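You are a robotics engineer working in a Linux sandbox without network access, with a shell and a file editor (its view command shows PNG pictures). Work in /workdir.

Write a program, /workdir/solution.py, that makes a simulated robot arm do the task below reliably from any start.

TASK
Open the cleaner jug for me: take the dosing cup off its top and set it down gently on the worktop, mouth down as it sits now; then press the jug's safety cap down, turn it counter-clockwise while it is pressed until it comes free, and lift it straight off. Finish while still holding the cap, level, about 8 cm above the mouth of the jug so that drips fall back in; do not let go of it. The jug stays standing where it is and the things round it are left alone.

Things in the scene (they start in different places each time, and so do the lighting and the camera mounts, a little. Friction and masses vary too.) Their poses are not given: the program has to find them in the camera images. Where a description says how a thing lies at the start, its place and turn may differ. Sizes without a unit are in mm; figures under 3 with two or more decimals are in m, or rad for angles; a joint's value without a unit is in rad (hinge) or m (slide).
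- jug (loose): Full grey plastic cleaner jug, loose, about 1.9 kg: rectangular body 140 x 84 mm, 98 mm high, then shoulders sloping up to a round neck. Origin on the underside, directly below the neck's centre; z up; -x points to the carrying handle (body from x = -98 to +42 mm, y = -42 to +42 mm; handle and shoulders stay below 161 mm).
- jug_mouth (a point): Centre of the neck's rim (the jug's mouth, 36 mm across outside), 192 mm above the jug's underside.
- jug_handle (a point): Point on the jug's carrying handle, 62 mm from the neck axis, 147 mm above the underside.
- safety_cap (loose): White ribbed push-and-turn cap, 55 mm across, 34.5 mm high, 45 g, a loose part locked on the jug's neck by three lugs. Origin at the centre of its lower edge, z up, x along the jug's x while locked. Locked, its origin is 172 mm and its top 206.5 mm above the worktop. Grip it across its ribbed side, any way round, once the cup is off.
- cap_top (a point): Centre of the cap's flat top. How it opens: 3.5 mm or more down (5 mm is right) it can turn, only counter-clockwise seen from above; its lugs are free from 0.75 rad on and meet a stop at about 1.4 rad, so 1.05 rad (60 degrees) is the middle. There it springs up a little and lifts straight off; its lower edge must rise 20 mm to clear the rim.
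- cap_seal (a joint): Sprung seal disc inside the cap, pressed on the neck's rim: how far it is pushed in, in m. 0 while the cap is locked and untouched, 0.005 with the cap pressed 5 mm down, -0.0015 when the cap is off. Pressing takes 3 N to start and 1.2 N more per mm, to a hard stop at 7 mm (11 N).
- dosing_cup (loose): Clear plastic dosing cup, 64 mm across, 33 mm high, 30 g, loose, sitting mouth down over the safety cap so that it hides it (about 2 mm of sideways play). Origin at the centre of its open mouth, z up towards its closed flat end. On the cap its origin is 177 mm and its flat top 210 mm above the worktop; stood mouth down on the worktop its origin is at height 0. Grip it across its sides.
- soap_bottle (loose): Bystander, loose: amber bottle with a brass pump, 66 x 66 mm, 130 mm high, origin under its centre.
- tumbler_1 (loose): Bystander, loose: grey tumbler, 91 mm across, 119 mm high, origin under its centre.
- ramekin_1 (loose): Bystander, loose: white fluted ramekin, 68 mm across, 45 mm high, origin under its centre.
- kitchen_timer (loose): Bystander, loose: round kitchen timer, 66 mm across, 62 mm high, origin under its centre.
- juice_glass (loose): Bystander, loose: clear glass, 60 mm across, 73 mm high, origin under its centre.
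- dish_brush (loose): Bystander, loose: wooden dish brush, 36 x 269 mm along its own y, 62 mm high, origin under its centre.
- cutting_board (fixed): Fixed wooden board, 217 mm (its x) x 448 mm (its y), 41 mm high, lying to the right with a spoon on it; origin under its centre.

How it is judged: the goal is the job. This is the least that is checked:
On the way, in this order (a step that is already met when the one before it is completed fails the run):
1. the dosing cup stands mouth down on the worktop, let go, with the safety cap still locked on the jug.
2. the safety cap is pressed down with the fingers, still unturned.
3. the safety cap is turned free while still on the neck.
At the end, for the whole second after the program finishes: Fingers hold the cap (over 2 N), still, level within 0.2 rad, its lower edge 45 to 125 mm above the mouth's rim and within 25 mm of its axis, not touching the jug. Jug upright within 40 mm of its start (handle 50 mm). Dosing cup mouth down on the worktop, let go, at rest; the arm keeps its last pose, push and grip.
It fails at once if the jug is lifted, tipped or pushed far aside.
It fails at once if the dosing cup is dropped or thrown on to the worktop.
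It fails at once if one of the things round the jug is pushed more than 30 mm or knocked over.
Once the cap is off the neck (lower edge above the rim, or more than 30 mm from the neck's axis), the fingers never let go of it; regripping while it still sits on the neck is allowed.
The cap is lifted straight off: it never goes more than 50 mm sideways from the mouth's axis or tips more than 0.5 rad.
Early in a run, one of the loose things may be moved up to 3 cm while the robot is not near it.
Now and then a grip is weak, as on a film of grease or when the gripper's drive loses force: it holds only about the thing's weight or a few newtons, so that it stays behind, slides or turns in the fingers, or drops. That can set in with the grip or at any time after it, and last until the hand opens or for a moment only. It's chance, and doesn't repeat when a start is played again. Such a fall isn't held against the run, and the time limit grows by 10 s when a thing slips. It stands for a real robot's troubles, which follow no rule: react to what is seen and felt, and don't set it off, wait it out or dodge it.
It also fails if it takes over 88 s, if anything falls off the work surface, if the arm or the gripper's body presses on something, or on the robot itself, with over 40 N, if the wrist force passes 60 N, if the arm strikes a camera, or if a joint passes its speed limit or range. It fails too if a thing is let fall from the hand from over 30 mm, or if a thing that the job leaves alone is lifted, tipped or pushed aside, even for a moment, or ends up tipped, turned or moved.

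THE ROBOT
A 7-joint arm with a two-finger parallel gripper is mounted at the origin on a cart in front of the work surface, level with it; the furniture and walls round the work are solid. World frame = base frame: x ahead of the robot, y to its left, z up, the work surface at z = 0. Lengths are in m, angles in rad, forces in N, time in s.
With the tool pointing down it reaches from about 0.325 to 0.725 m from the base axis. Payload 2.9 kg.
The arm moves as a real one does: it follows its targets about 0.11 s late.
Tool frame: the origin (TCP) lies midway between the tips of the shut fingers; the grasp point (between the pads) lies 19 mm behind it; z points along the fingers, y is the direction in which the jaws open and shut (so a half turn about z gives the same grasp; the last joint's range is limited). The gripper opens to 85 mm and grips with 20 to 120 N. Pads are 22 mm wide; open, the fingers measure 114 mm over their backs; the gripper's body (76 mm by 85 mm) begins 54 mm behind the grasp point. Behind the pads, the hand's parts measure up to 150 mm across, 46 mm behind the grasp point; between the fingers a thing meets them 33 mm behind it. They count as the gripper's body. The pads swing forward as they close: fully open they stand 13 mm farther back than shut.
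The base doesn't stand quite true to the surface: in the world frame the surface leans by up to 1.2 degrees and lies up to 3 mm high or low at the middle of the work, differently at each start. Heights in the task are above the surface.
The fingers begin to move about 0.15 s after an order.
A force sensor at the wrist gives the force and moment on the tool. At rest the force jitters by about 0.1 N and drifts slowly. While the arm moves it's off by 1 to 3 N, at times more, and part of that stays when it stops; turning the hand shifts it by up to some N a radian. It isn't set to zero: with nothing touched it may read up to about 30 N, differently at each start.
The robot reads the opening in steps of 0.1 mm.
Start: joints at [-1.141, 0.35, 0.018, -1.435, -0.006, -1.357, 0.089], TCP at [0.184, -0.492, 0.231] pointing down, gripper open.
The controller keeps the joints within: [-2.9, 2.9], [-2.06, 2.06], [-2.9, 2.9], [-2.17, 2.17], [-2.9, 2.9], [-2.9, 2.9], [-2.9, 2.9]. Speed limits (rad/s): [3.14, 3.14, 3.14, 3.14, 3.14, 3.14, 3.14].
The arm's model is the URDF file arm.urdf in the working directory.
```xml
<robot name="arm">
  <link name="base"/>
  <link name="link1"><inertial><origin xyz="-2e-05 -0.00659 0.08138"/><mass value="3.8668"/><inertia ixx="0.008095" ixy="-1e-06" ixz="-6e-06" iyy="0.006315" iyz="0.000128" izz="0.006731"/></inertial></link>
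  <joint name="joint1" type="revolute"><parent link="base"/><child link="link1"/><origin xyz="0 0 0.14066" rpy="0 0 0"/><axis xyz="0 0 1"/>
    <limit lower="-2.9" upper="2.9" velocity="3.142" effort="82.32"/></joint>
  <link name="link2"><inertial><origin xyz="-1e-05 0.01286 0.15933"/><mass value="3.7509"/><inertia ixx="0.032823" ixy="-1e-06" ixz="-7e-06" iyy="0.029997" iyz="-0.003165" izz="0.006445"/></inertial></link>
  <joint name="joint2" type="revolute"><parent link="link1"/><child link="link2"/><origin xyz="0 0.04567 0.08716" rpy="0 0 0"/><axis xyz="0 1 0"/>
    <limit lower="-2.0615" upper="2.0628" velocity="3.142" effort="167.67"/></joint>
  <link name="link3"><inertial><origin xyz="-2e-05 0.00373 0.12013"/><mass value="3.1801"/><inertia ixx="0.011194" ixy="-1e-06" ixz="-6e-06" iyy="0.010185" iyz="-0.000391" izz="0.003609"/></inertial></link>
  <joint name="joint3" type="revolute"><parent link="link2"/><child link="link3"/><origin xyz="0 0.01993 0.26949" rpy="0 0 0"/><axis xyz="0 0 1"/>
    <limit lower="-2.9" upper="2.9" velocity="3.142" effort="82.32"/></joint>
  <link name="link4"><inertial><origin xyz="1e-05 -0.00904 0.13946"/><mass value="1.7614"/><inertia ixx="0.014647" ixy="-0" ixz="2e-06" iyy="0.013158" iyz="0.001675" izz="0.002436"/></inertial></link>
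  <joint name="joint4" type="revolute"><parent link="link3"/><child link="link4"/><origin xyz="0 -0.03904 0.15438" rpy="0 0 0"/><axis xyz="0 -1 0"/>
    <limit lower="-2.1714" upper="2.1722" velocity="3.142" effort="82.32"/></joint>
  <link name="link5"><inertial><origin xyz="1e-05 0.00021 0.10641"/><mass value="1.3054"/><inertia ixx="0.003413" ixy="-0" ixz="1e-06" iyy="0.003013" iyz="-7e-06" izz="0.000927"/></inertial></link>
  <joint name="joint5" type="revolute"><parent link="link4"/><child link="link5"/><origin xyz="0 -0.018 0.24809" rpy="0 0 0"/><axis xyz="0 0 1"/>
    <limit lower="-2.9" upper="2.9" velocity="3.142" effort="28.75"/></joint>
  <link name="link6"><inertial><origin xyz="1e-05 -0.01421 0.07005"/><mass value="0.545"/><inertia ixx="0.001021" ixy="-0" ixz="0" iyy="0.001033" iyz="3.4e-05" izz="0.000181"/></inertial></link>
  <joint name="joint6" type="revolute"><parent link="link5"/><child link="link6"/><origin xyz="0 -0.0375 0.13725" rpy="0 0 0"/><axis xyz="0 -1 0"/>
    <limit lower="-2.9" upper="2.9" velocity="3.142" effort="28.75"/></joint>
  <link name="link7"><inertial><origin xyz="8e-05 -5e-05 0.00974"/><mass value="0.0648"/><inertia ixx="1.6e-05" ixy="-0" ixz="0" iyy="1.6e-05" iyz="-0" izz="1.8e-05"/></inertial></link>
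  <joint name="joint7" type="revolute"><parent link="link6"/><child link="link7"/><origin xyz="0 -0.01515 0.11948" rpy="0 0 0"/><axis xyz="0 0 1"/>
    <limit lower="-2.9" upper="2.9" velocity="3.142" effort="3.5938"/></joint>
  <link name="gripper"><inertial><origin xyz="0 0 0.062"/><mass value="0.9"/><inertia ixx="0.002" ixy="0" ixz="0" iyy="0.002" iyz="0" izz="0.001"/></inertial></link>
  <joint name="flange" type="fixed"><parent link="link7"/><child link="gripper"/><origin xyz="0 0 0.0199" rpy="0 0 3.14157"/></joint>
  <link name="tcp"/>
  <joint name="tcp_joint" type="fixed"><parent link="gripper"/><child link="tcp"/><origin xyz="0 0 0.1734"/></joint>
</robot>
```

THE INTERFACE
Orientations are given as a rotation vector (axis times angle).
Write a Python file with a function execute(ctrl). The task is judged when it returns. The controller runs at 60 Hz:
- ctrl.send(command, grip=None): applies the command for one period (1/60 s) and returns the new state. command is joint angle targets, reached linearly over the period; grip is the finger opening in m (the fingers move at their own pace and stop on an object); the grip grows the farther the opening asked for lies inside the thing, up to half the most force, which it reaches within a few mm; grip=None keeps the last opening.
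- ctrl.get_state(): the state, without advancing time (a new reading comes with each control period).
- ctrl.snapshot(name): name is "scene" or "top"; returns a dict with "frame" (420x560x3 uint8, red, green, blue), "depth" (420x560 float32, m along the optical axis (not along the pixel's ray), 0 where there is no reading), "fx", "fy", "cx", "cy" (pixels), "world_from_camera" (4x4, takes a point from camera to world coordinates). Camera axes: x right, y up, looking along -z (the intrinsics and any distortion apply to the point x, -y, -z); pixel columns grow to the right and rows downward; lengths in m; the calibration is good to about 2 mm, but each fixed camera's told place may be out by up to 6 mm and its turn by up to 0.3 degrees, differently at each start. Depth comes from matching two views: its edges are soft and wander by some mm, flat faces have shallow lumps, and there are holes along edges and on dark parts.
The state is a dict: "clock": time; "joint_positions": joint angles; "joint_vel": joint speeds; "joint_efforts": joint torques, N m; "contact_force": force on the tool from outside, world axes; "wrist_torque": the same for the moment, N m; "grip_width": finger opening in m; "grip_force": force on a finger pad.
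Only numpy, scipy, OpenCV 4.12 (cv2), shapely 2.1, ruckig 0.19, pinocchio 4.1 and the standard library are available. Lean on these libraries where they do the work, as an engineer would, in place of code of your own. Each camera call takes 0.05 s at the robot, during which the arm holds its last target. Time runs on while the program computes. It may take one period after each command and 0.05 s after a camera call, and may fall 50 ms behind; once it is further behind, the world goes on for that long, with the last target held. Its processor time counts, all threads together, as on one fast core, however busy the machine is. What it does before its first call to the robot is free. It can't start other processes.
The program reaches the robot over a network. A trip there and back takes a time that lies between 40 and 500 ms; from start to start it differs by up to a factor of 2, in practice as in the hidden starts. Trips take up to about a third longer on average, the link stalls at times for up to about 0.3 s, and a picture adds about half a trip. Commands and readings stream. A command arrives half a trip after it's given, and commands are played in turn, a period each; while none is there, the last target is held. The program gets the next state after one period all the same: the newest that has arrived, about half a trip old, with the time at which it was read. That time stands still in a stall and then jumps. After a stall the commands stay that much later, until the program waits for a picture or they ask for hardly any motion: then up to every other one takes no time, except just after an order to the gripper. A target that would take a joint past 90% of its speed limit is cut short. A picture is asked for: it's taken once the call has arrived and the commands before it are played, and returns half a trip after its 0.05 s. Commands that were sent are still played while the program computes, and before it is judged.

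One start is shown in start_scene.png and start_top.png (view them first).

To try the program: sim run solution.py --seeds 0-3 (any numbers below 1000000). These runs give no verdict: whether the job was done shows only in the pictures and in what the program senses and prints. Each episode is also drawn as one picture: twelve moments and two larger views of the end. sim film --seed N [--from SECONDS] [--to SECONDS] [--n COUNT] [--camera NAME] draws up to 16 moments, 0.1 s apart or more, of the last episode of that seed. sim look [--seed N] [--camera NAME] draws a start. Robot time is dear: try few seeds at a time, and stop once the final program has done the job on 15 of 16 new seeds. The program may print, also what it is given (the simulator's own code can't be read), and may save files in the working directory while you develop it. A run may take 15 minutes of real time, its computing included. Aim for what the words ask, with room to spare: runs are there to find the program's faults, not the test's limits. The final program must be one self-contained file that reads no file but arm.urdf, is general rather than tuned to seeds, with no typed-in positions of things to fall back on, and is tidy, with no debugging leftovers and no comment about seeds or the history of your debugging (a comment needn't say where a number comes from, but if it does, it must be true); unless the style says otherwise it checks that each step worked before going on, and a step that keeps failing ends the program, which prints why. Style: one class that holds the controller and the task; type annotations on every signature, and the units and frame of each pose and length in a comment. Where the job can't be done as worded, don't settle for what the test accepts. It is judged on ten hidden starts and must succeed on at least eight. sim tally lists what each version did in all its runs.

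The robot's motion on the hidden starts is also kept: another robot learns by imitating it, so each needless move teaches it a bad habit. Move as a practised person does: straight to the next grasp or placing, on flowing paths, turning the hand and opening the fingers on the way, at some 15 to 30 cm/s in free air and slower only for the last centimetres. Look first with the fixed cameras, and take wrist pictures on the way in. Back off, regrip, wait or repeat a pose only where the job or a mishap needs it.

View /workdir/start_scene.png

View /workdir/start_top.png

```bash
cd /workdir; ls -la; sim --help; cat arm.urdf | head -5; nproc; python3 -c "import matplotlib; print(matplotlib.__version__)"
```

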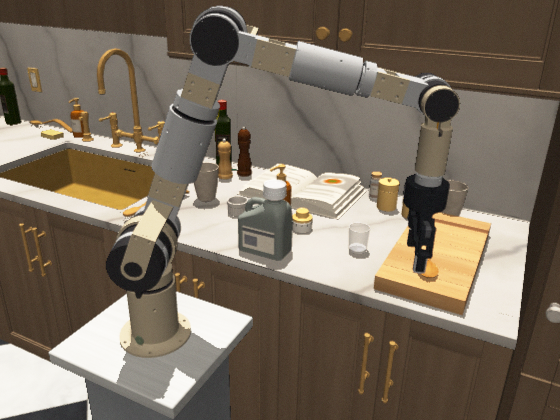

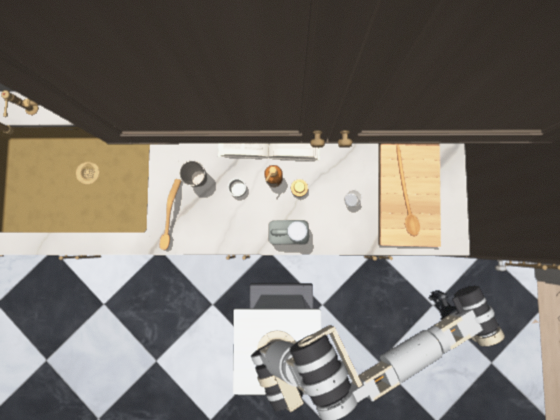

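```text
total 696
drwxr-xr-x  3 agent agent   4096 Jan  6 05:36 .
drwxr-xr-x 23 root  root    4096 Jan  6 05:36 ..
-rw-r--r--  1 agent agent   3473 Jan  1  1970 arm.urdf
drwxr-xr-x  2 agent agent   4096 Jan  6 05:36 pics
-rw-r--r--  1 agent agent 386276 Jan  1  1970 start_scene.png
-rw-r--r--  1 agent agent 305993 Jan  1  1970 start_top.png
usage: sim [-h] {run,look,film,tally} ...

positional arguments:
  {run,look,film,tally}

options:
  -h, --help            show this help message and exit
<robot name="arm">
  <link name="base"/>
  <link name="link1"><inertial><origin xyz="-2e-05 -0.00659 0.08138"/><mass value="3.8668"/><inertia ixx="0.008095" ixy="-1e-06" ixz="-6e-06" iyy="0.006315" iyz="0.000128" izz="0.006731"/></inertial></link>
  <joint name="joint1" type="revolute"><parent link="base"/><child link="link1"/><origin xyz="0 0 0.14066" rpy="0 0 0"/><axis xyz="0 0 1"/>
    <limit lower="-2.9" upper="2.9" velocity="3.142" effort="82.32"/></joint>
4
Traceback (most recent call last):
  File "<string>", line 1, in <module>
    import matplotlib; print(matplotlib.__version__)
    ^^^^^^^^^^^^^^^^^
ModuleNotFoundError: No module named 'matplotlib'
```

```bash
cd /workdir; for c in run look film tally; do sim $c --help; done; ls pics
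mkdir -p dev; cat > dev/cap.py <<'E'
import pickle, time, numpy as np
def execute(ctrl):
    s=ctrl.get_state(); print(s)
    out={'s':s}
    for n in ('top','scene','top','scene'):
        d=ctrl.snapshot(n); out.setdefault(n,[]).append(d); print(n, ctrl.get_state()['clock'], {k:v for k,v in d.items() if k not in('frame','depth')})
    q=np.array(s['joint_positions'])
    for i in range(30):
        s=ctrl.send(q)
        if i%5==0: print(s['clock'], s['contact_force'])
    import os
    k=len([f for f in os.listdir('dev') if f.startswith('snap')])
    pickle.dump(out,open('dev/snap_%d_%d.pkl'%(k,int(time.time()*1000)%100000),'wb'))
E
sim run dev/cap.py --seeds 0-3; ls dev pics
```

```text
usage: sim run [-h] [--seeds SEEDS] [--film] program

positional arguments:
  program

options:
  -h, --help     show this help message and exit
  --seeds SEEDS
  --film
usage: sim look [-h] [--seed SEED] [--camera CAMERA]

options:
  -h, --help       show this help message and exit
  --seed SEED
  --camera CAMERA
usage: sim film [-h] [--seed SEED] [--from START] [--to STOP] [--n N]
                [--camera CAMERA]

options:
  -h, --help       show this help message and exit
  --seed SEED
  --from START
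  --to STOP
  --n N
  --camera CAMERA
usage: sim tally [-h] [program]

positional arguments:
  program

options:
  -h, --help  show this help message and exit
seed 0: ran (2.7 s)
  peaks (forces smoothed over 0.04 s; joint_speed as a share of its limit): {'wrist_N': 0.85, 'joint_speed': 0.01}
  printed:
    {'clock': 0.0, 'joint_positions': array([-1.13694562,  0.35484272,  0.02231158, -1.4413347 , -0.00619458,
           -1.35626208,  0.09086408]), 'joint_vel': array([-2.97028328e-03, -1.25076232e-03, -1.87685796e-03, -1.58329377e-04,
            1.12109646e-03,  6.22753521e-04,  2.44714470e-05]), 'joint_efforts': array([ -0.19425388, -23.10280308,  -1.54846105,  12.19146454,
            -2.09355495,   0.02941065,   0.05007226]), 'contact_force': array([  4.56585748,   8.86686246, -14.85781723]), 'wrist_torque': array([ 0.28474599, -0.01454364,  0.0774176 ]), 'grip_force': 0.0, 'grip_width': 0.08536500000000001}
    top 0.1583 {'fx': 388.4725008563649, 'fy': 388.4725008563649, 'cx': 282.6163845168501, 'cy': 205.3211431673051, 'world_from_camera': array([[ 0.00266815,  0.99574994, -0.09205946,  0.41479969],
           [-0.99995273,  0.00179591, -0.00955622, -0.03026109],
           [-0.00935027,  0.09208061,  0.99570766,  1.45169784],
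           [ 0.        ,  0.        ,  0.        ,  1.        ]])}
    scene 0.375 {'fx': 507.6217743727645, 'fy': 507.6217743727645, 'cx': 280.2705482649691, 'cy': 193.2952678367822, 'world_from_camera': array([[ 0.43923773,  0.38028633, -0.81391186, -0.68715599],
           [-0.89746972,  0.14517646, -0.41649957, -0.66374394],
           [-0.04022825,  0.91340358,  0.40506245,  0.73567717],
           [ 0.        ,  0.        ,  0.        ,  1.        ]])}
    top 0.5833 {'fx': 388.4725008563649, 'fy': 388.4725008563649, 'cx': 282.6163845168501, 'cy': 205.3211431673051, 'world_from_camera': array([[ 0.00266815,  0.99574994, -0.09205946,  0.41479969],
           [-0.99995273,  0.00179591, -0.00955622, -0.03026109],
           [-0.00935027,  0.09208061,  0.99570766,  1.45169784],
           [ 0.        ,  0.        ,  0.        ,  1.        ]])}
    scene 0.7917 {'fx': 507.6217743727645, 'fy': 507.6217743727645, 'cx': 280.2705482649691, 'cy': 193.2952678367822, 'world_from_camera': array([[ 0.43923773,  0.38028633, -0.81391186, -0.68715599],
           [-0.89746972,  0.14517646, -0.41649957, -0.66374394],
           [-0.04022825,  0.91340358,  0.40506245,  0.73567717],
           [ 0.        ,  0.        ,  0.        ,  1.        ]])}
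    0.8083 [  4.37133996   8.60416482 -14.31905557]
    0.8917 [  4.3754299    8.5675088  -14.25211294]
    0.975 [  4.25414589   8.67323782 -14.2896407 ]
    1.0583 [  4.45584499   8.84746849 -14.40807875]
    1.1417 [  4.24536282   8.72094688 -14.30991191]
    1.225 [  4.55294213   8.70175131 -14.20698966]
seed 1: ran (2.74 s)
  peaks (forces smoothed over 0.04 s; joint_speed as a share of its limit): {'wrist_N': 0.42, 'joint_speed': 0.01}
  printed:
    {'clock': 0.0, 'joint_positions': array([-1.14504413e+00,  3.49792399e-01,  2.23081522e-02, -1.43476444e+00,
           -1.00544746e-03, -1.35779577e+00,  9.11626625e-02]), 'joint_vel': array([-0.00390513, -0.00139123, -0.0002428 ,  0.00120904,  0.00232478,
            0.00039565,  0.00053521]), 'joint_efforts': array([ 3.31152497e-01, -3.49474512e+01, -8.80769935e-01,  1.73537948e+01,
           -1.09491042e+00,  1.16480342e-02,  4.91900307e-02]), 'contact_force': array([ 1.34564223, -8.38795421, -3.82953306]), 'wrist_torque': array([ 0.02327243, -0.00858549,  0.01491838]), 'grip_force': 0.0, 'grip_width': 0.08536500000000001}
    top 0.1583 {'fx': 388.4725008563649, 'fy': 388.4725008563649, 'cx': 282.6163845168501, 'cy': 205.3211431673051, 'world_from_camera': array([[-0.01917561,  0.99849769, -0.05132891,  0.43800554],
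           [-0.99979348, -0.0188043 ,  0.00770723, -0.02320934],
           [ 0.00673045,  0.0514661 ,  0.99865206,  1.44589396],
           [ 0.        ,  0.        ,  0.        ,  1.        ]])}
    scene 0.3833 {'fx': 507.6217743727645, 'fy': 507.6217743727645, 'cx': 280.2705482649691, 'cy': 193.2952678367822, 'world_from_camera': array([[ 0.45082129,  0.38008865, -0.80764645, -0.6587792 ],
           [-0.89254703,  0.18084928, -0.4131021 , -0.63631113],
           [-0.01095314,  0.90709766,  0.4207777 ,  0.7624751 ],
           [ 0.        ,  0.        ,  0.        ,  1.        ]])}
    top 0.6083 {'fx': 388.4725008563649, 'fy': 388.4725008563649, 'cx': 282.6163845168501, 'cy': 205.3211431673051, 'world_from_camera': array([[-0.01917561,  0.99849769, -0.05132891,  0.43800554],
           [-0.99979348, -0.0188043 ,  0.00770723, -0.02320934],
           [ 0.00673045,  0.0514661 ,  0.99865206,  1.44589396],
           [ 0.        ,  0.        ,  0.        ,  1.        ]])}
    scene 0.825 {'fx': 507.6217743727645, 'fy': 507.6217743727645, 'cx': 280.2705482649691, 'cy': 193.2952678367822, 'world_from_camera': array([[ 0.45082129,  0.38008865, -0.80764645, -0.6587792 ],
           [-0.89254703,  0.18084928, -0.4131021 , -0.63631113],
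           [-0.01095314,  0.90709766,  0.4207777 ,  0.7624751 ],
           [ 0.        ,  0.        ,  0.        ,  1.        ]])}
    0.8417 [ 1.261456   -8.3313086  -3.79872509]
    0.925 [ 1.00817633 -8.28976472 -3.88875678]
    1.0083 [ 1.30106547 -8.30890975 -3.75331374]
    1.0917 [ 0.82532231 -8.44620437 -3.72618224]
    1.175 [ 1.1812529  -8.2504746  -3.98131954]
    1.2583 [ 1.13670016 -8.30530125 -3.76568284]
seed 2: ran (2.74 s)
  peaks (forces smoothed over 0.04 s; joint_speed as a share of its limit): {'wrist_N': 0.37, 'joint_speed': 0.01}
  printed:
    {'clock': 0.0, 'joint_positions': array([-1.13684351,  0.35468175,  0.02231856, -1.43477089, -0.00608883,
           -1.35738103,  0.09110486]), 'joint_vel': array([-2.18437541e-03,  3.12824415e-04,  6.99694945e-05,  1.17127081e-03,
            2.19626625e-03, -4.82704967e-04,  2.28948771e-04]), 'joint_efforts': array([-3.16928431e-01, -2.32165658e+01, -1.65788034e+00,  1.72542721e+01,
           -2.11858334e+00,  3.08521206e-02, -8.70829824e-03]), 'contact_force': array([ -0.34056125,  -3.24984366, -12.73325643]), 'wrist_torque': array([ 0.07804687, -0.18783026,  0.04488984]), 'grip_force': 0.0, 'grip_width': 0.08536500000000001}
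    top 0.1667 {'fx': 388.4725008563649, 'fy': 388.4725008563649, 'cx': 282.6163845168501, 'cy': 205.3211431673051, 'world_from_camera': array([[-0.02931618,  0.99524303, -0.09290787,  0.39516223],
           [-0.99938161, -0.03098914, -0.01661517, -0.05275263],
           [-0.01941526,  0.09236333,  0.99553607,  1.47207366],
           [ 0.        ,  0.        ,  0.        ,  1.        ]])}
    scene 0.3833 {'fx': 507.6217743727645, 'fy': 507.6217743727645, 'cx': 280.2705482649691, 'cy': 193.2952678367822, 'world_from_camera': array([[ 0.45133627,  0.36380964, -0.81482398, -0.69468788],
           [-0.89230993,  0.17492927, -0.4161523 , -0.66610306],
           [-0.00886366,  0.91490016,  0.40358288,  0.73453807],
           [ 0.        ,  0.        ,  0.        ,  1.        ]])}
    top 0.6083 {'fx': 388.4725008563649, 'fy': 388.4725008563649, 'cx': 282.6163845168501, 'cy': 205.3211431673051, 'world_from_camera': array([[-0.02931618,  0.99524303, -0.09290787,  0.39516223],
           [-0.99938161, -0.03098914, -0.01661517, -0.05275263],
           [-0.01941526,  0.09236333,  0.99553607,  1.47207366],
           [ 0.        ,  0.        ,  0.        ,  1.        ]])}
    scene 0.825 {'fx': 507.6217743727645, 'fy': 507.6217743727645, 'cx': 280.2705482649691, 'cy': 193.2952678367822, 'world_from_camera': array([[ 0.45133627,  0.36380964, -0.81482398, -0.69468788],
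           [-0.89230993,  0.17492927, -0.4161523 , -0.66610306],
           [-0.00886366,  0.91490016,  0.40358288,  0.73453807],
           [ 0.        ,  0.        ,  0.        ,  1.        ]])}
    0.8417 [ -0.36860552  -3.22600118 -12.74011146]
    0.925 [ -0.5559616   -3.28426968 -12.70696217]
    1.0083 [ -0.68149147  -3.29860367 -12.68152779]
    1.0917 [ -0.02867791  -3.21212728 -12.81080968]
    1.175 [ -0.82943437  -3.64674584 -12.61434358]
    1.2583 [ -0.59041552  -3.40497027 -12.53779001]
seed 3: ran (2.53 s)
  peaks (forces smoothed over 0.04 s; joint_speed as a share of its limit): {'wrist_N': 0.36, 'joint_speed': 0.01}
  printed:
    {'clock': 0.0, 'joint_positions': array([-1.13706727,  0.34983725,  0.02231564, -1.44121947, -0.00650351,
           -1.35717768,  0.09090987]), 'joint_vel': array([ 0.01222071, -0.00043435, -0.00049819, -0.00088027,  0.00055171,
           -0.00023559,  0.0004962 ]), 'joint_efforts': array([ -0.89305174, -35.29787638,  -1.43971887,  12.13703093,
            -2.06127676,   0.07231557,   0.06052236]), 'contact_force': array([ 4.16542073, -0.0515096 ,  0.32110202]), 'wrist_torque': array([-0.00497874, -0.05616081,  0.0300877 ]), 'grip_force': 0.0, 'grip_width': 0.08536500000000001}
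    top 0.125 {'fx': 388.4725008563649, 'fy': 388.4725008563649, 'cx': 282.6163845168501, 'cy': 205.3211431673051, 'world_from_camera': array([[-0.01236505,  0.99536852, -0.09533424,  0.386492  ],
           [-0.99987873, -0.01321091, -0.00824649, -0.04118334],
           [-0.00946775,  0.09522071,  0.99541116,  1.46331131],
           [ 0.        ,  0.        ,  0.        ,  1.        ]])}
    scene 0.3 {'fx': 507.6217743727645, 'fy': 507.6217743727645, 'cx': 280.2705482649691, 'cy': 193.2952678367822, 'world_from_camera': array([[ 0.47142919,  0.33078607, -0.81751764, -0.69715229],
           [-0.88142935,  0.20713609, -0.42447255, -0.64838653],
           [ 0.02892781,  0.92069279,  0.38921455,  0.722362  ],
           [ 0.        ,  0.        ,  0.        ,  1.        ]])}
    top 0.4667 {'fx': 388.4725008563649, 'fy': 388.4725008563649, 'cx': 282.6163845168501, 'cy': 205.3211431673051, 'world_from_camera': array([[-0.01236505,  0.99536852, -0.09533424,  0.386492  ],
           [-0.99987873, -0.01321091, -0.00824649, -0.04118334],
           [-0.00946775,  0.09522071,  0.99541116,  1.46331131],
           [ 0.        ,  0.        ,  0.        ,  1.        ]])}
    scene 0.6417 {'fx': 507.6217743727645, 'fy': 507.6217743727645, 'cx': 280.2705482649691, 'cy': 193.2952678367822, 'world_from_camera': array([[ 0.47142919,  0.33078607, -0.81751764, -0.69715229],
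           [-0.88142935,  0.20713609, -0.42447255, -0.64838653],
           [ 0.02892781,  0.92069279,  0.38921455,  0.722362  ],
           [ 0.        ,  0.        ,  0.        ,  1.        ]])}
    0.6583 [ 4.42722692 -0.09559906  0.34003765]
    0.7417 [ 4.25148472 -0.21342227  0.2997268 ]
    0.825 [ 4.28905772  0.0834796  -0.02527334]
    0.9083 [ 4.29592709 -0.0770526   0.07898714]
    0.9917 [ 4.38184685 -0.28586468  0.09516408]
    1.075 [ 4.12977485 -0.29602479  0.168041  ]
seed 0 drawn, picture: /workdir/pics/film_4_0.png
seed 1 drawn, picture: /workdir/pics/film_4_1.png
seed 2 drawn, picture: /workdir/pics/film_4_2.png
seed 3 drawn, picture: /workdir/pics/film_4_3.png
4 run
dev:
cap.py
snap_0_25429.pkl
snap_1_25471.pkl
snap_2_25655.pkl
snap_3_25674.pkl

pics:
film_4_0.png
film_4_1.png
film_4_2.png
film_4_3.png
```

```bash
cd /workdir; cat > dev/v.py <<'E'
import pickle,glob,numpy as np,cv2
def cloud(d):
    z=d['depth']; v,u=np.mgrid[:420,:560]
    P=np.stack([(u-d['cx'])/d['fx']*z,-(v-d['cy'])/d['fy']*z,-z],-1)
    T=d['world_from_camera']; W=P@T[:3,:3].T+T[:3,3]; W[z<=0]=np.nan; return W
if __name__=='__main__':
  for name,(x0,x1,y0,y1) in {'top':(150,400,130,280),'scene':(170,420,150,300)}.items():
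    rows=[]
    for f in sorted(glob.glob('dev/snap_*'))[:4]:
        o=pickle.load(open(f,'rb')); d=o[name][0]; W=cloud(d)
        h=cv2.applyColorMap(np.clip(np.nan_to_num(W[...,2]+.02)/.26*255,0,255).astype('u1'),cv2.COLORMAP_TURBO); h[d['depth']<=0]=0
        rows.append(cv2.resize(np.hstack([d['frame'][y0:y1,x0:x1,::-1],h[y0:y1,x0:x1]]),None,fx=3,fy=3,interpolation=cv2.INTER_NEAREST))
    cv2.imwrite(f'dev/{name}.png',np.vstack(rows))
E
python3 dev/v.py
```

View /workdir/dev/top.png

View /workdir/dev/scene.png

View /workdir/pics/film_4_0.png

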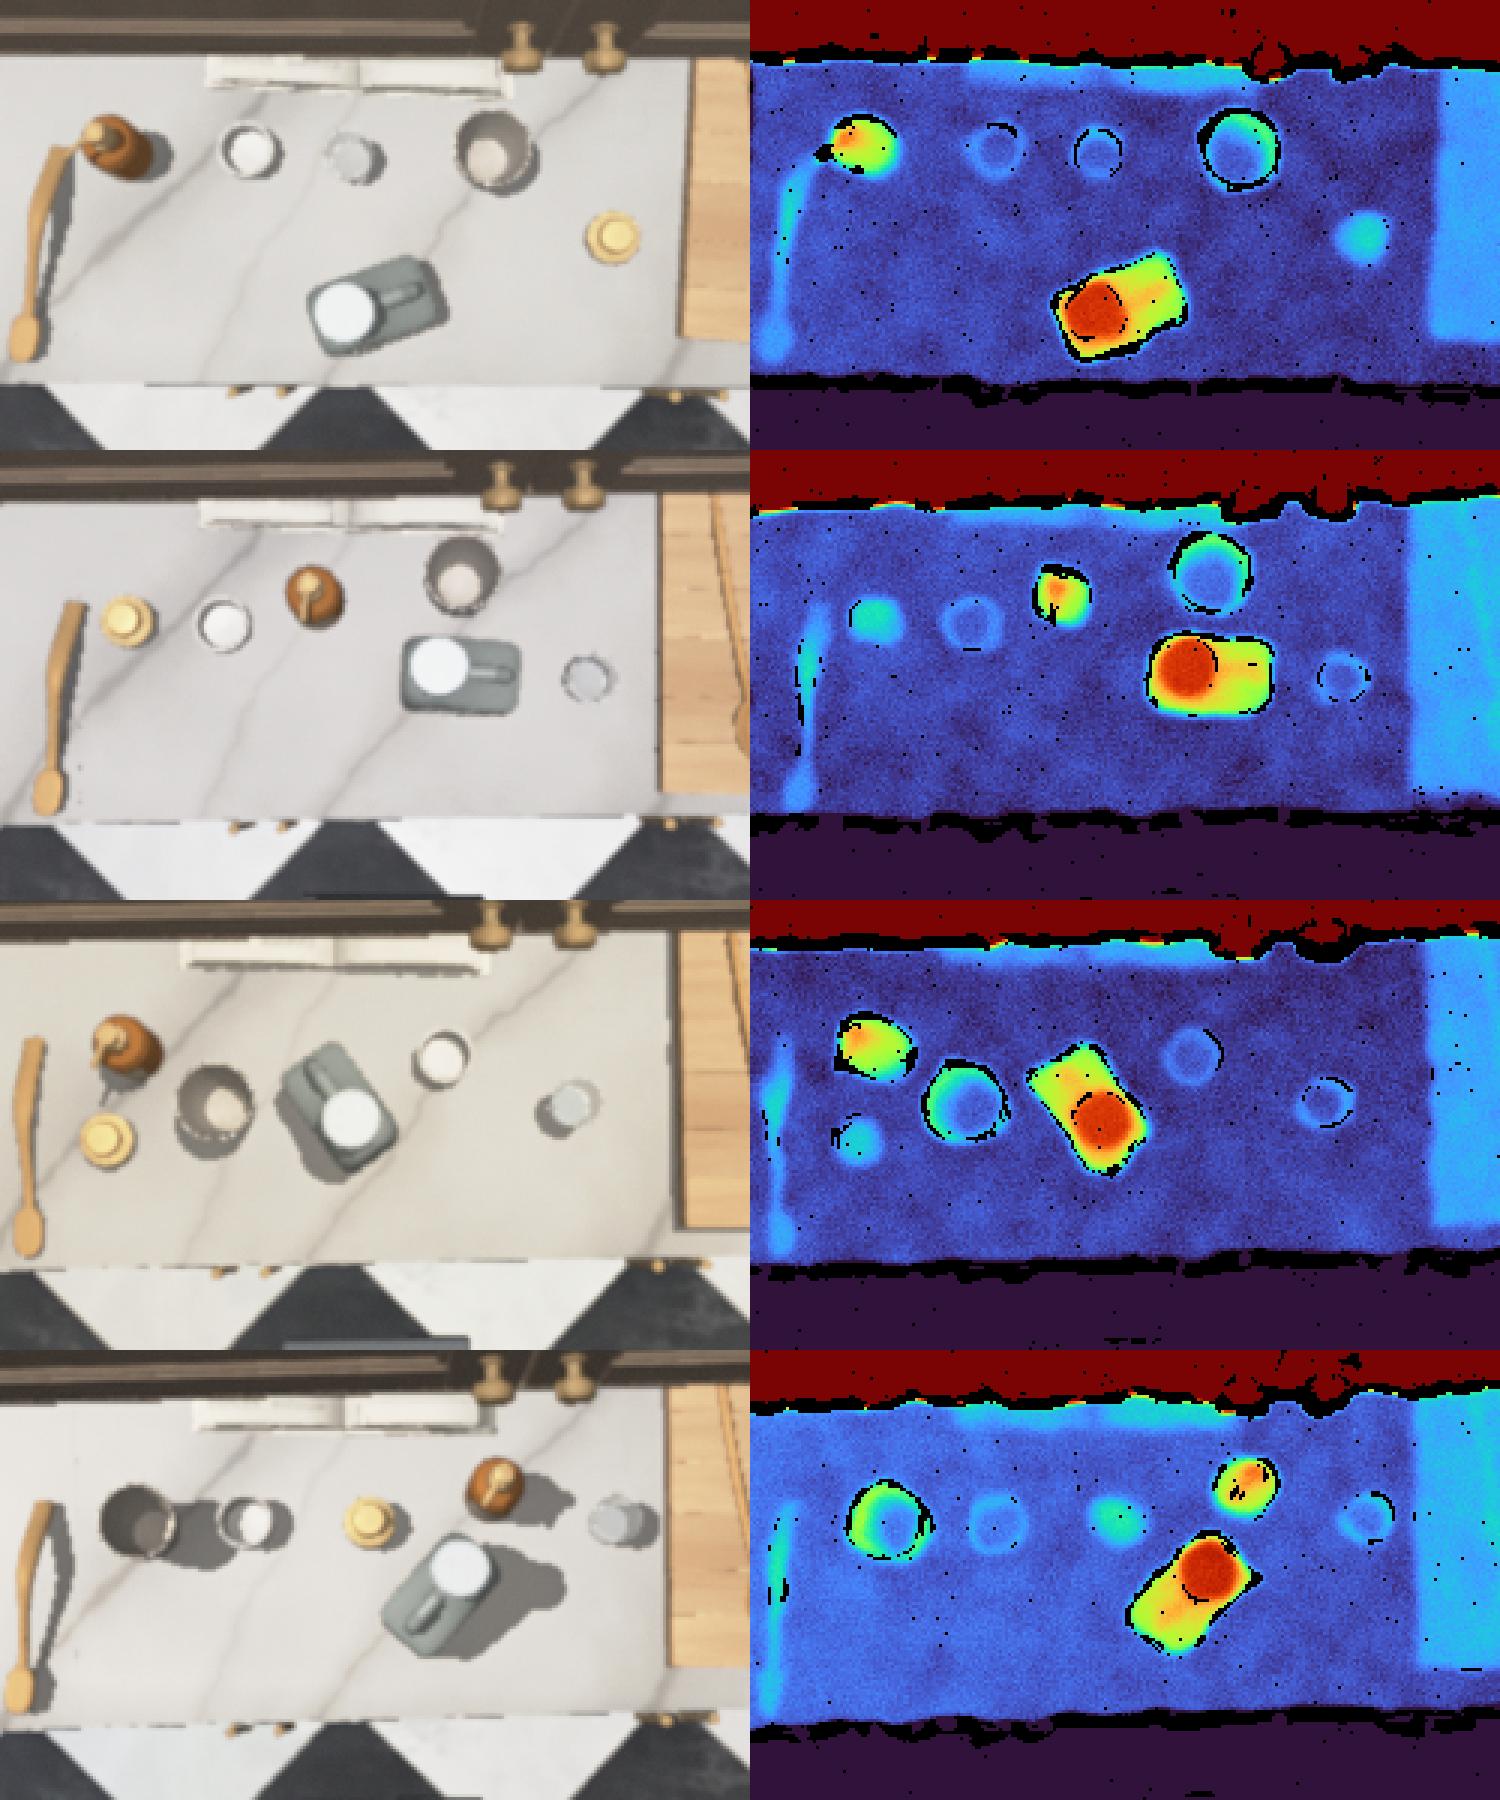

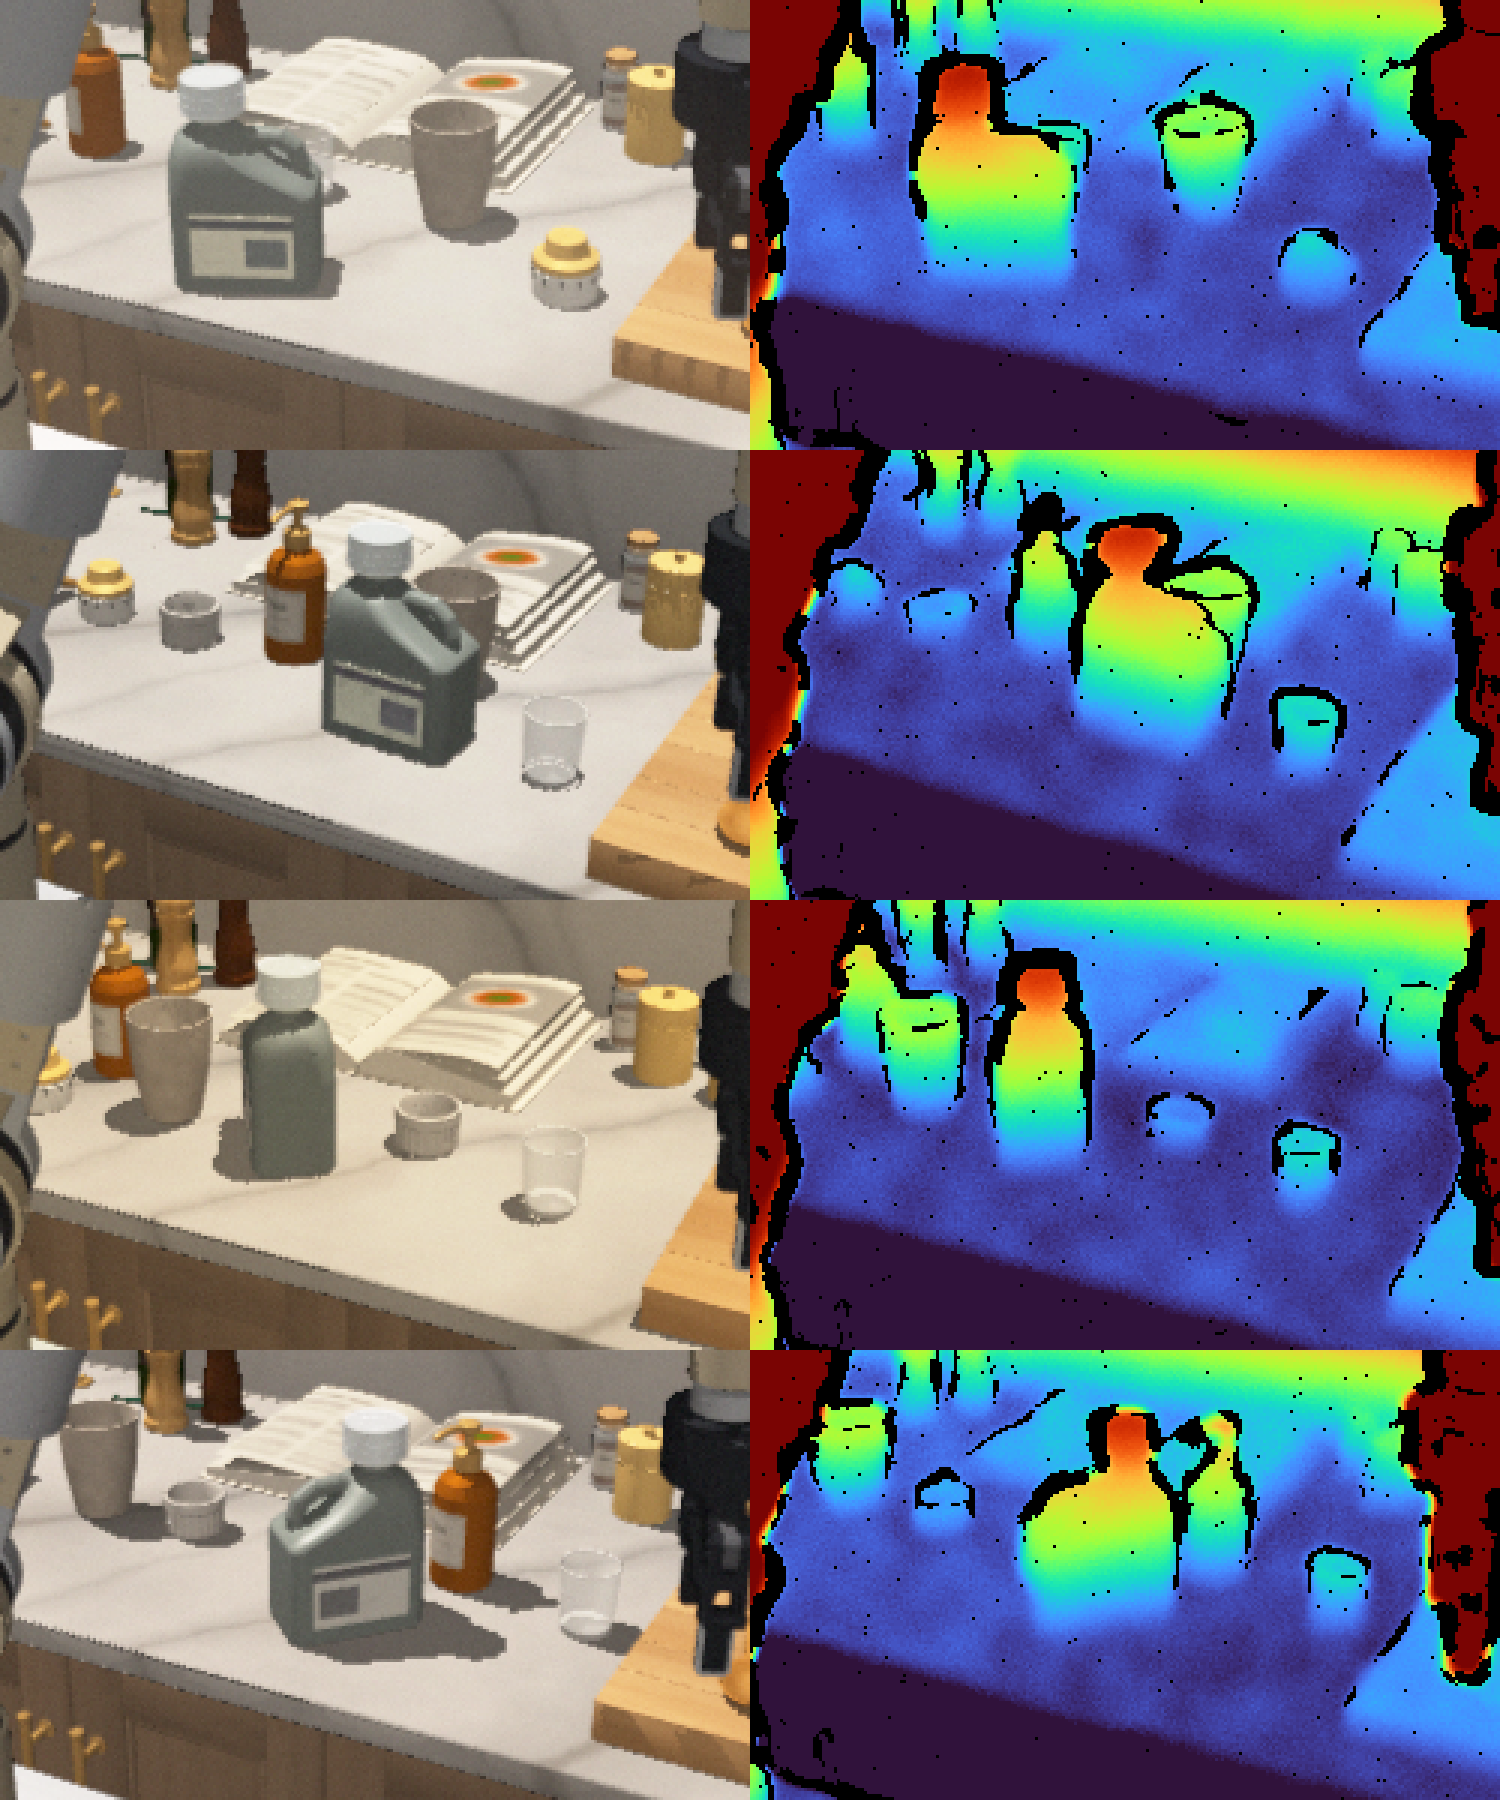

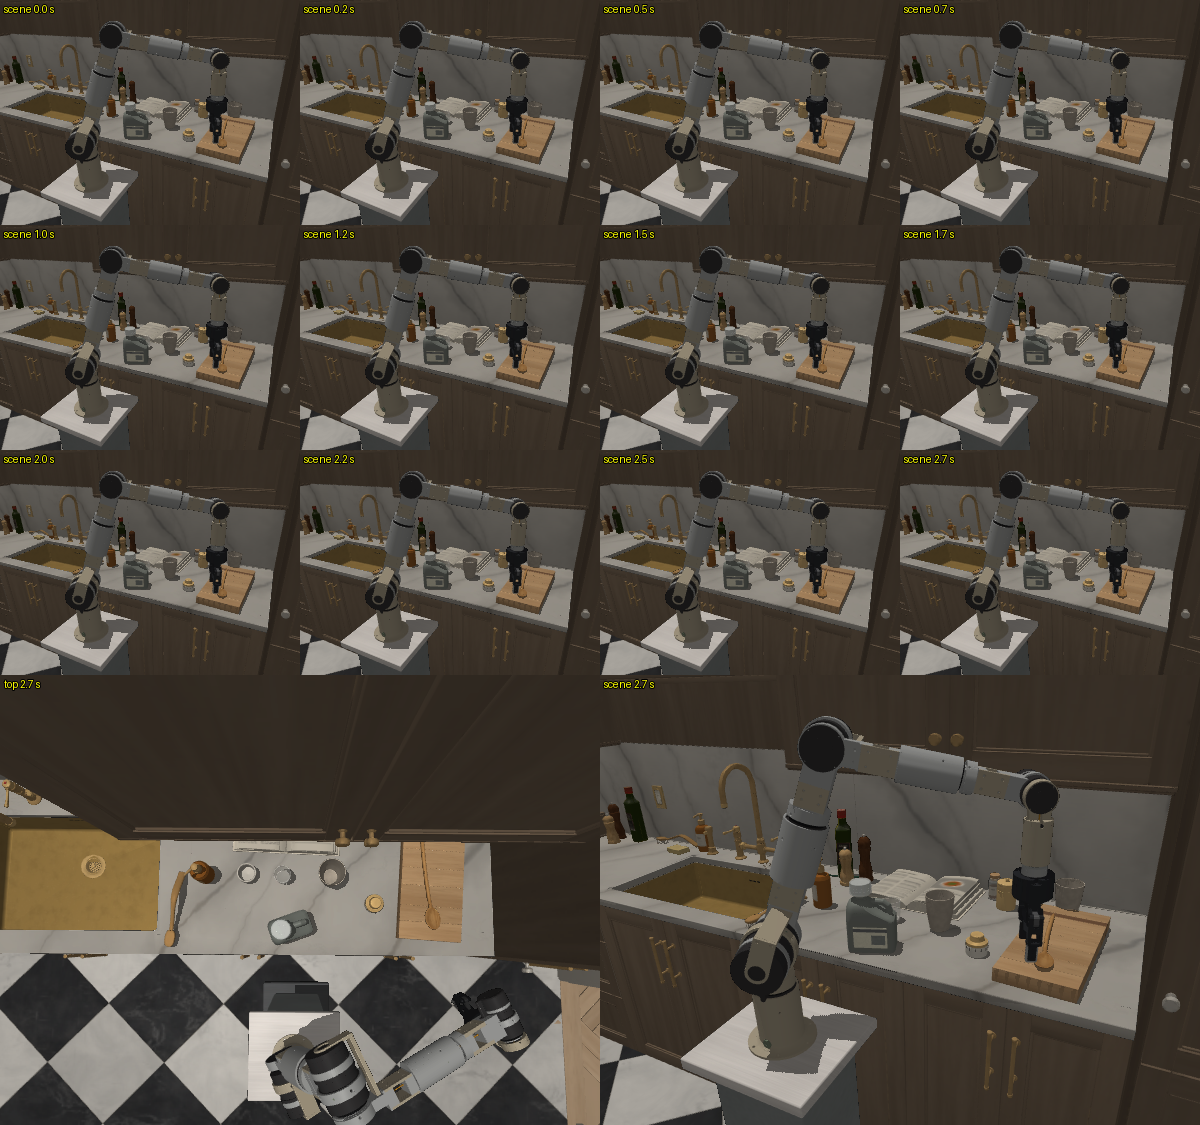

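```bash
cd /workdir; cat > dev/g.py <<'E'
import sys; sys.path.insert(0,'dev')
from v import *
np.set_printoptions(precision=4,suppress=True)
for f in sorted(glob.glob('dev/snap_*')):
    o=pickle.load(open(f,'rb')); print(f)
    for n in ('top','scene'):
      for d in o[n]:
        W=cloud(d); P=W.reshape(-1,3); P=P[~np.isnan(P[:,0])]
        m=(P[:,0]>.36)&(P[:,0]<.72)&(abs(P[:,1])<.35)&(abs(P[:,2])<.02); Q=P[m]
        A=np.c_[Q[:,0]-.5,Q[:,1],np.ones(len(Q))]; k=np.ones(len(Q),bool)
        for t in (.01,.006,.005,.005):
            c=np.linalg.lstsq(A[k],Q[k,2],rcond=None)[0]; r=Q[:,2]-A@c; k=abs(r)<t
        m=(P[:,0]>.3)&(P[:,0]<.68)&(abs(P[:,1])<.3)&(P[:,2]>.19)&(P[:,2]<.24); C=P[m]
        print(n,c,'std',r[k].std().round(4),'cup',np.median(C,0),len(C))
    W=cloud(o['scene'][0]);P=W.reshape(-1,3); P=P[~np.isnan(P[:,0])]
    for z in np.arange(.3,1.0,.05):
        m=(P[:,0]>.5)&(abs(P[:,1]+.15)<.3)&(abs(P[:,2]-z)<.025)
        if m.any() and f.startswith('dev/snap_0'): print(round(z,2),np.percentile(P[m,0],[0.5,5,50]))
    W=cloud(o['top'][0]);P=W.reshape(-1,3); P=P[~np.isnan(P[:,0])]
    m=(abs(P[:,2])<.015)&(abs(P[:,1])<.4)&(P[:,0]>.22); print('edge',np.percentile(P[m,0],[0.5,2,99]))
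    for z in np.arange(.4,1.3,.1):
        m=(P[:,0]>.4)&(abs(P[:,1])<.4)&(abs(P[:,2]-z)<.05)
        if m.any() and f.startswith('dev/snap_0'): print(round(z,2),np.percentile(P[m,0],[0.5,5,50]))
    print('same depth?',np.nanstd((o['top'][0]['depth']-o['top'][1]['depth'])[170:200,200:330]))
E
python3 dev/g.py
```

```text
dev/snap_0_25429.pkl
top [ 0.003   0.0088 -0.0031] std 0.0026 cup [0.4377 0.0379 0.2058] 256
top [ 0.0015  0.0101 -0.0029] std 0.0026 cup [0.438  0.0377 0.206 ] 251
scene [-0.0052  0.0207  0.0053] std 0.0024 cup [0.4156 0.0209 0.2089] 249
scene [-0.0056  0.0169  0.0048] std 0.0024 cup [0.4183 0.0239 0.2086] 233
0.3 [0.9542 0.9707 0.9812]
0.35 [0.918  0.9506 0.9774]
0.4 [0.7201 0.8334 0.9711]
0.45 [0.5343 0.5358 0.6567]
0.5 [0.527  0.5951 0.6418]
0.55 [0.584  0.6251 0.6481]
0.6 [0.6103 0.6357 0.6546]
0.65 [0.6425 0.647  0.6559]
edge [0.3608 0.3675 0.7447]
0.4 [0.6429 0.6493 0.6612]
0.5 [0.6428 0.6473 0.6514]
0.6 [0.6211 0.648  0.6595]
0.7 [0.6485 0.6501 0.6602]
0.8 [0.6494 0.6507 0.6608]
0.9 [0.6483 0.6502 0.6609]
1.0 [0.6489 0.6502 0.6614]
1.1 [0.649  0.6503 0.661 ]
same depth? 0.29398748
dev/snap_1_25471.pkl
top [ 0.0184  0.0027 -0.0024] std 0.0026 cup [ 0.5169 -0.074   0.2066] 248
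top [ 0.0198  0.0034 -0.0024] std 0.0027 cup [ 0.5176 -0.0744  0.2044] 242
scene [ 0.0279  0.0009 -0.0019] std 0.0025 cup [ 0.4929 -0.0777  0.2032] 186
scene [ 0.0282  0.0002 -0.0011] std 0.0025 cup [ 0.4943 -0.0765  0.2022] 179
edge [0.359  0.3656 0.7335]
same depth? 0.3422995
dev/snap_2_25655.pkl
top [-0.0194  0.0034 -0.0029] std 0.0026 cup [0.5101 0.0169 0.204 ] 224
top [-0.0172  0.0039 -0.0028] std 0.0026 cup [0.5102 0.02   0.2028] 255
scene [-0.0103  0.0014 -0.0033] std 0.0025 cup [0.5011 0.0017 0.2009] 118
scene [-0.0138  0.003  -0.0029] std 0.0025 cup [0.5046 0.006  0.2002] 127
edge [0.3543 0.3604 0.7322]
same depth? 0.32838935
dev/snap_3_25674.pkl
top [0.0054 0.0157 0.0074] std 0.0026 cup [ 0.5165 -0.096   0.2114] 263
top [0.0022 0.0145 0.008 ] std 0.0026 cup [ 0.5184 -0.0978  0.2112] 276
scene [ 0.0123  0.0192 -0.0001] std 0.0025 cup [ 0.4965 -0.1032  0.2026] 137
scene [0.0136 0.0221 0.0008] std 0.0026 cup [ 0.4952 -0.1016  0.2028] 144
edge [0.362  0.3674 0.7432]
same depth? 0.29117042
```

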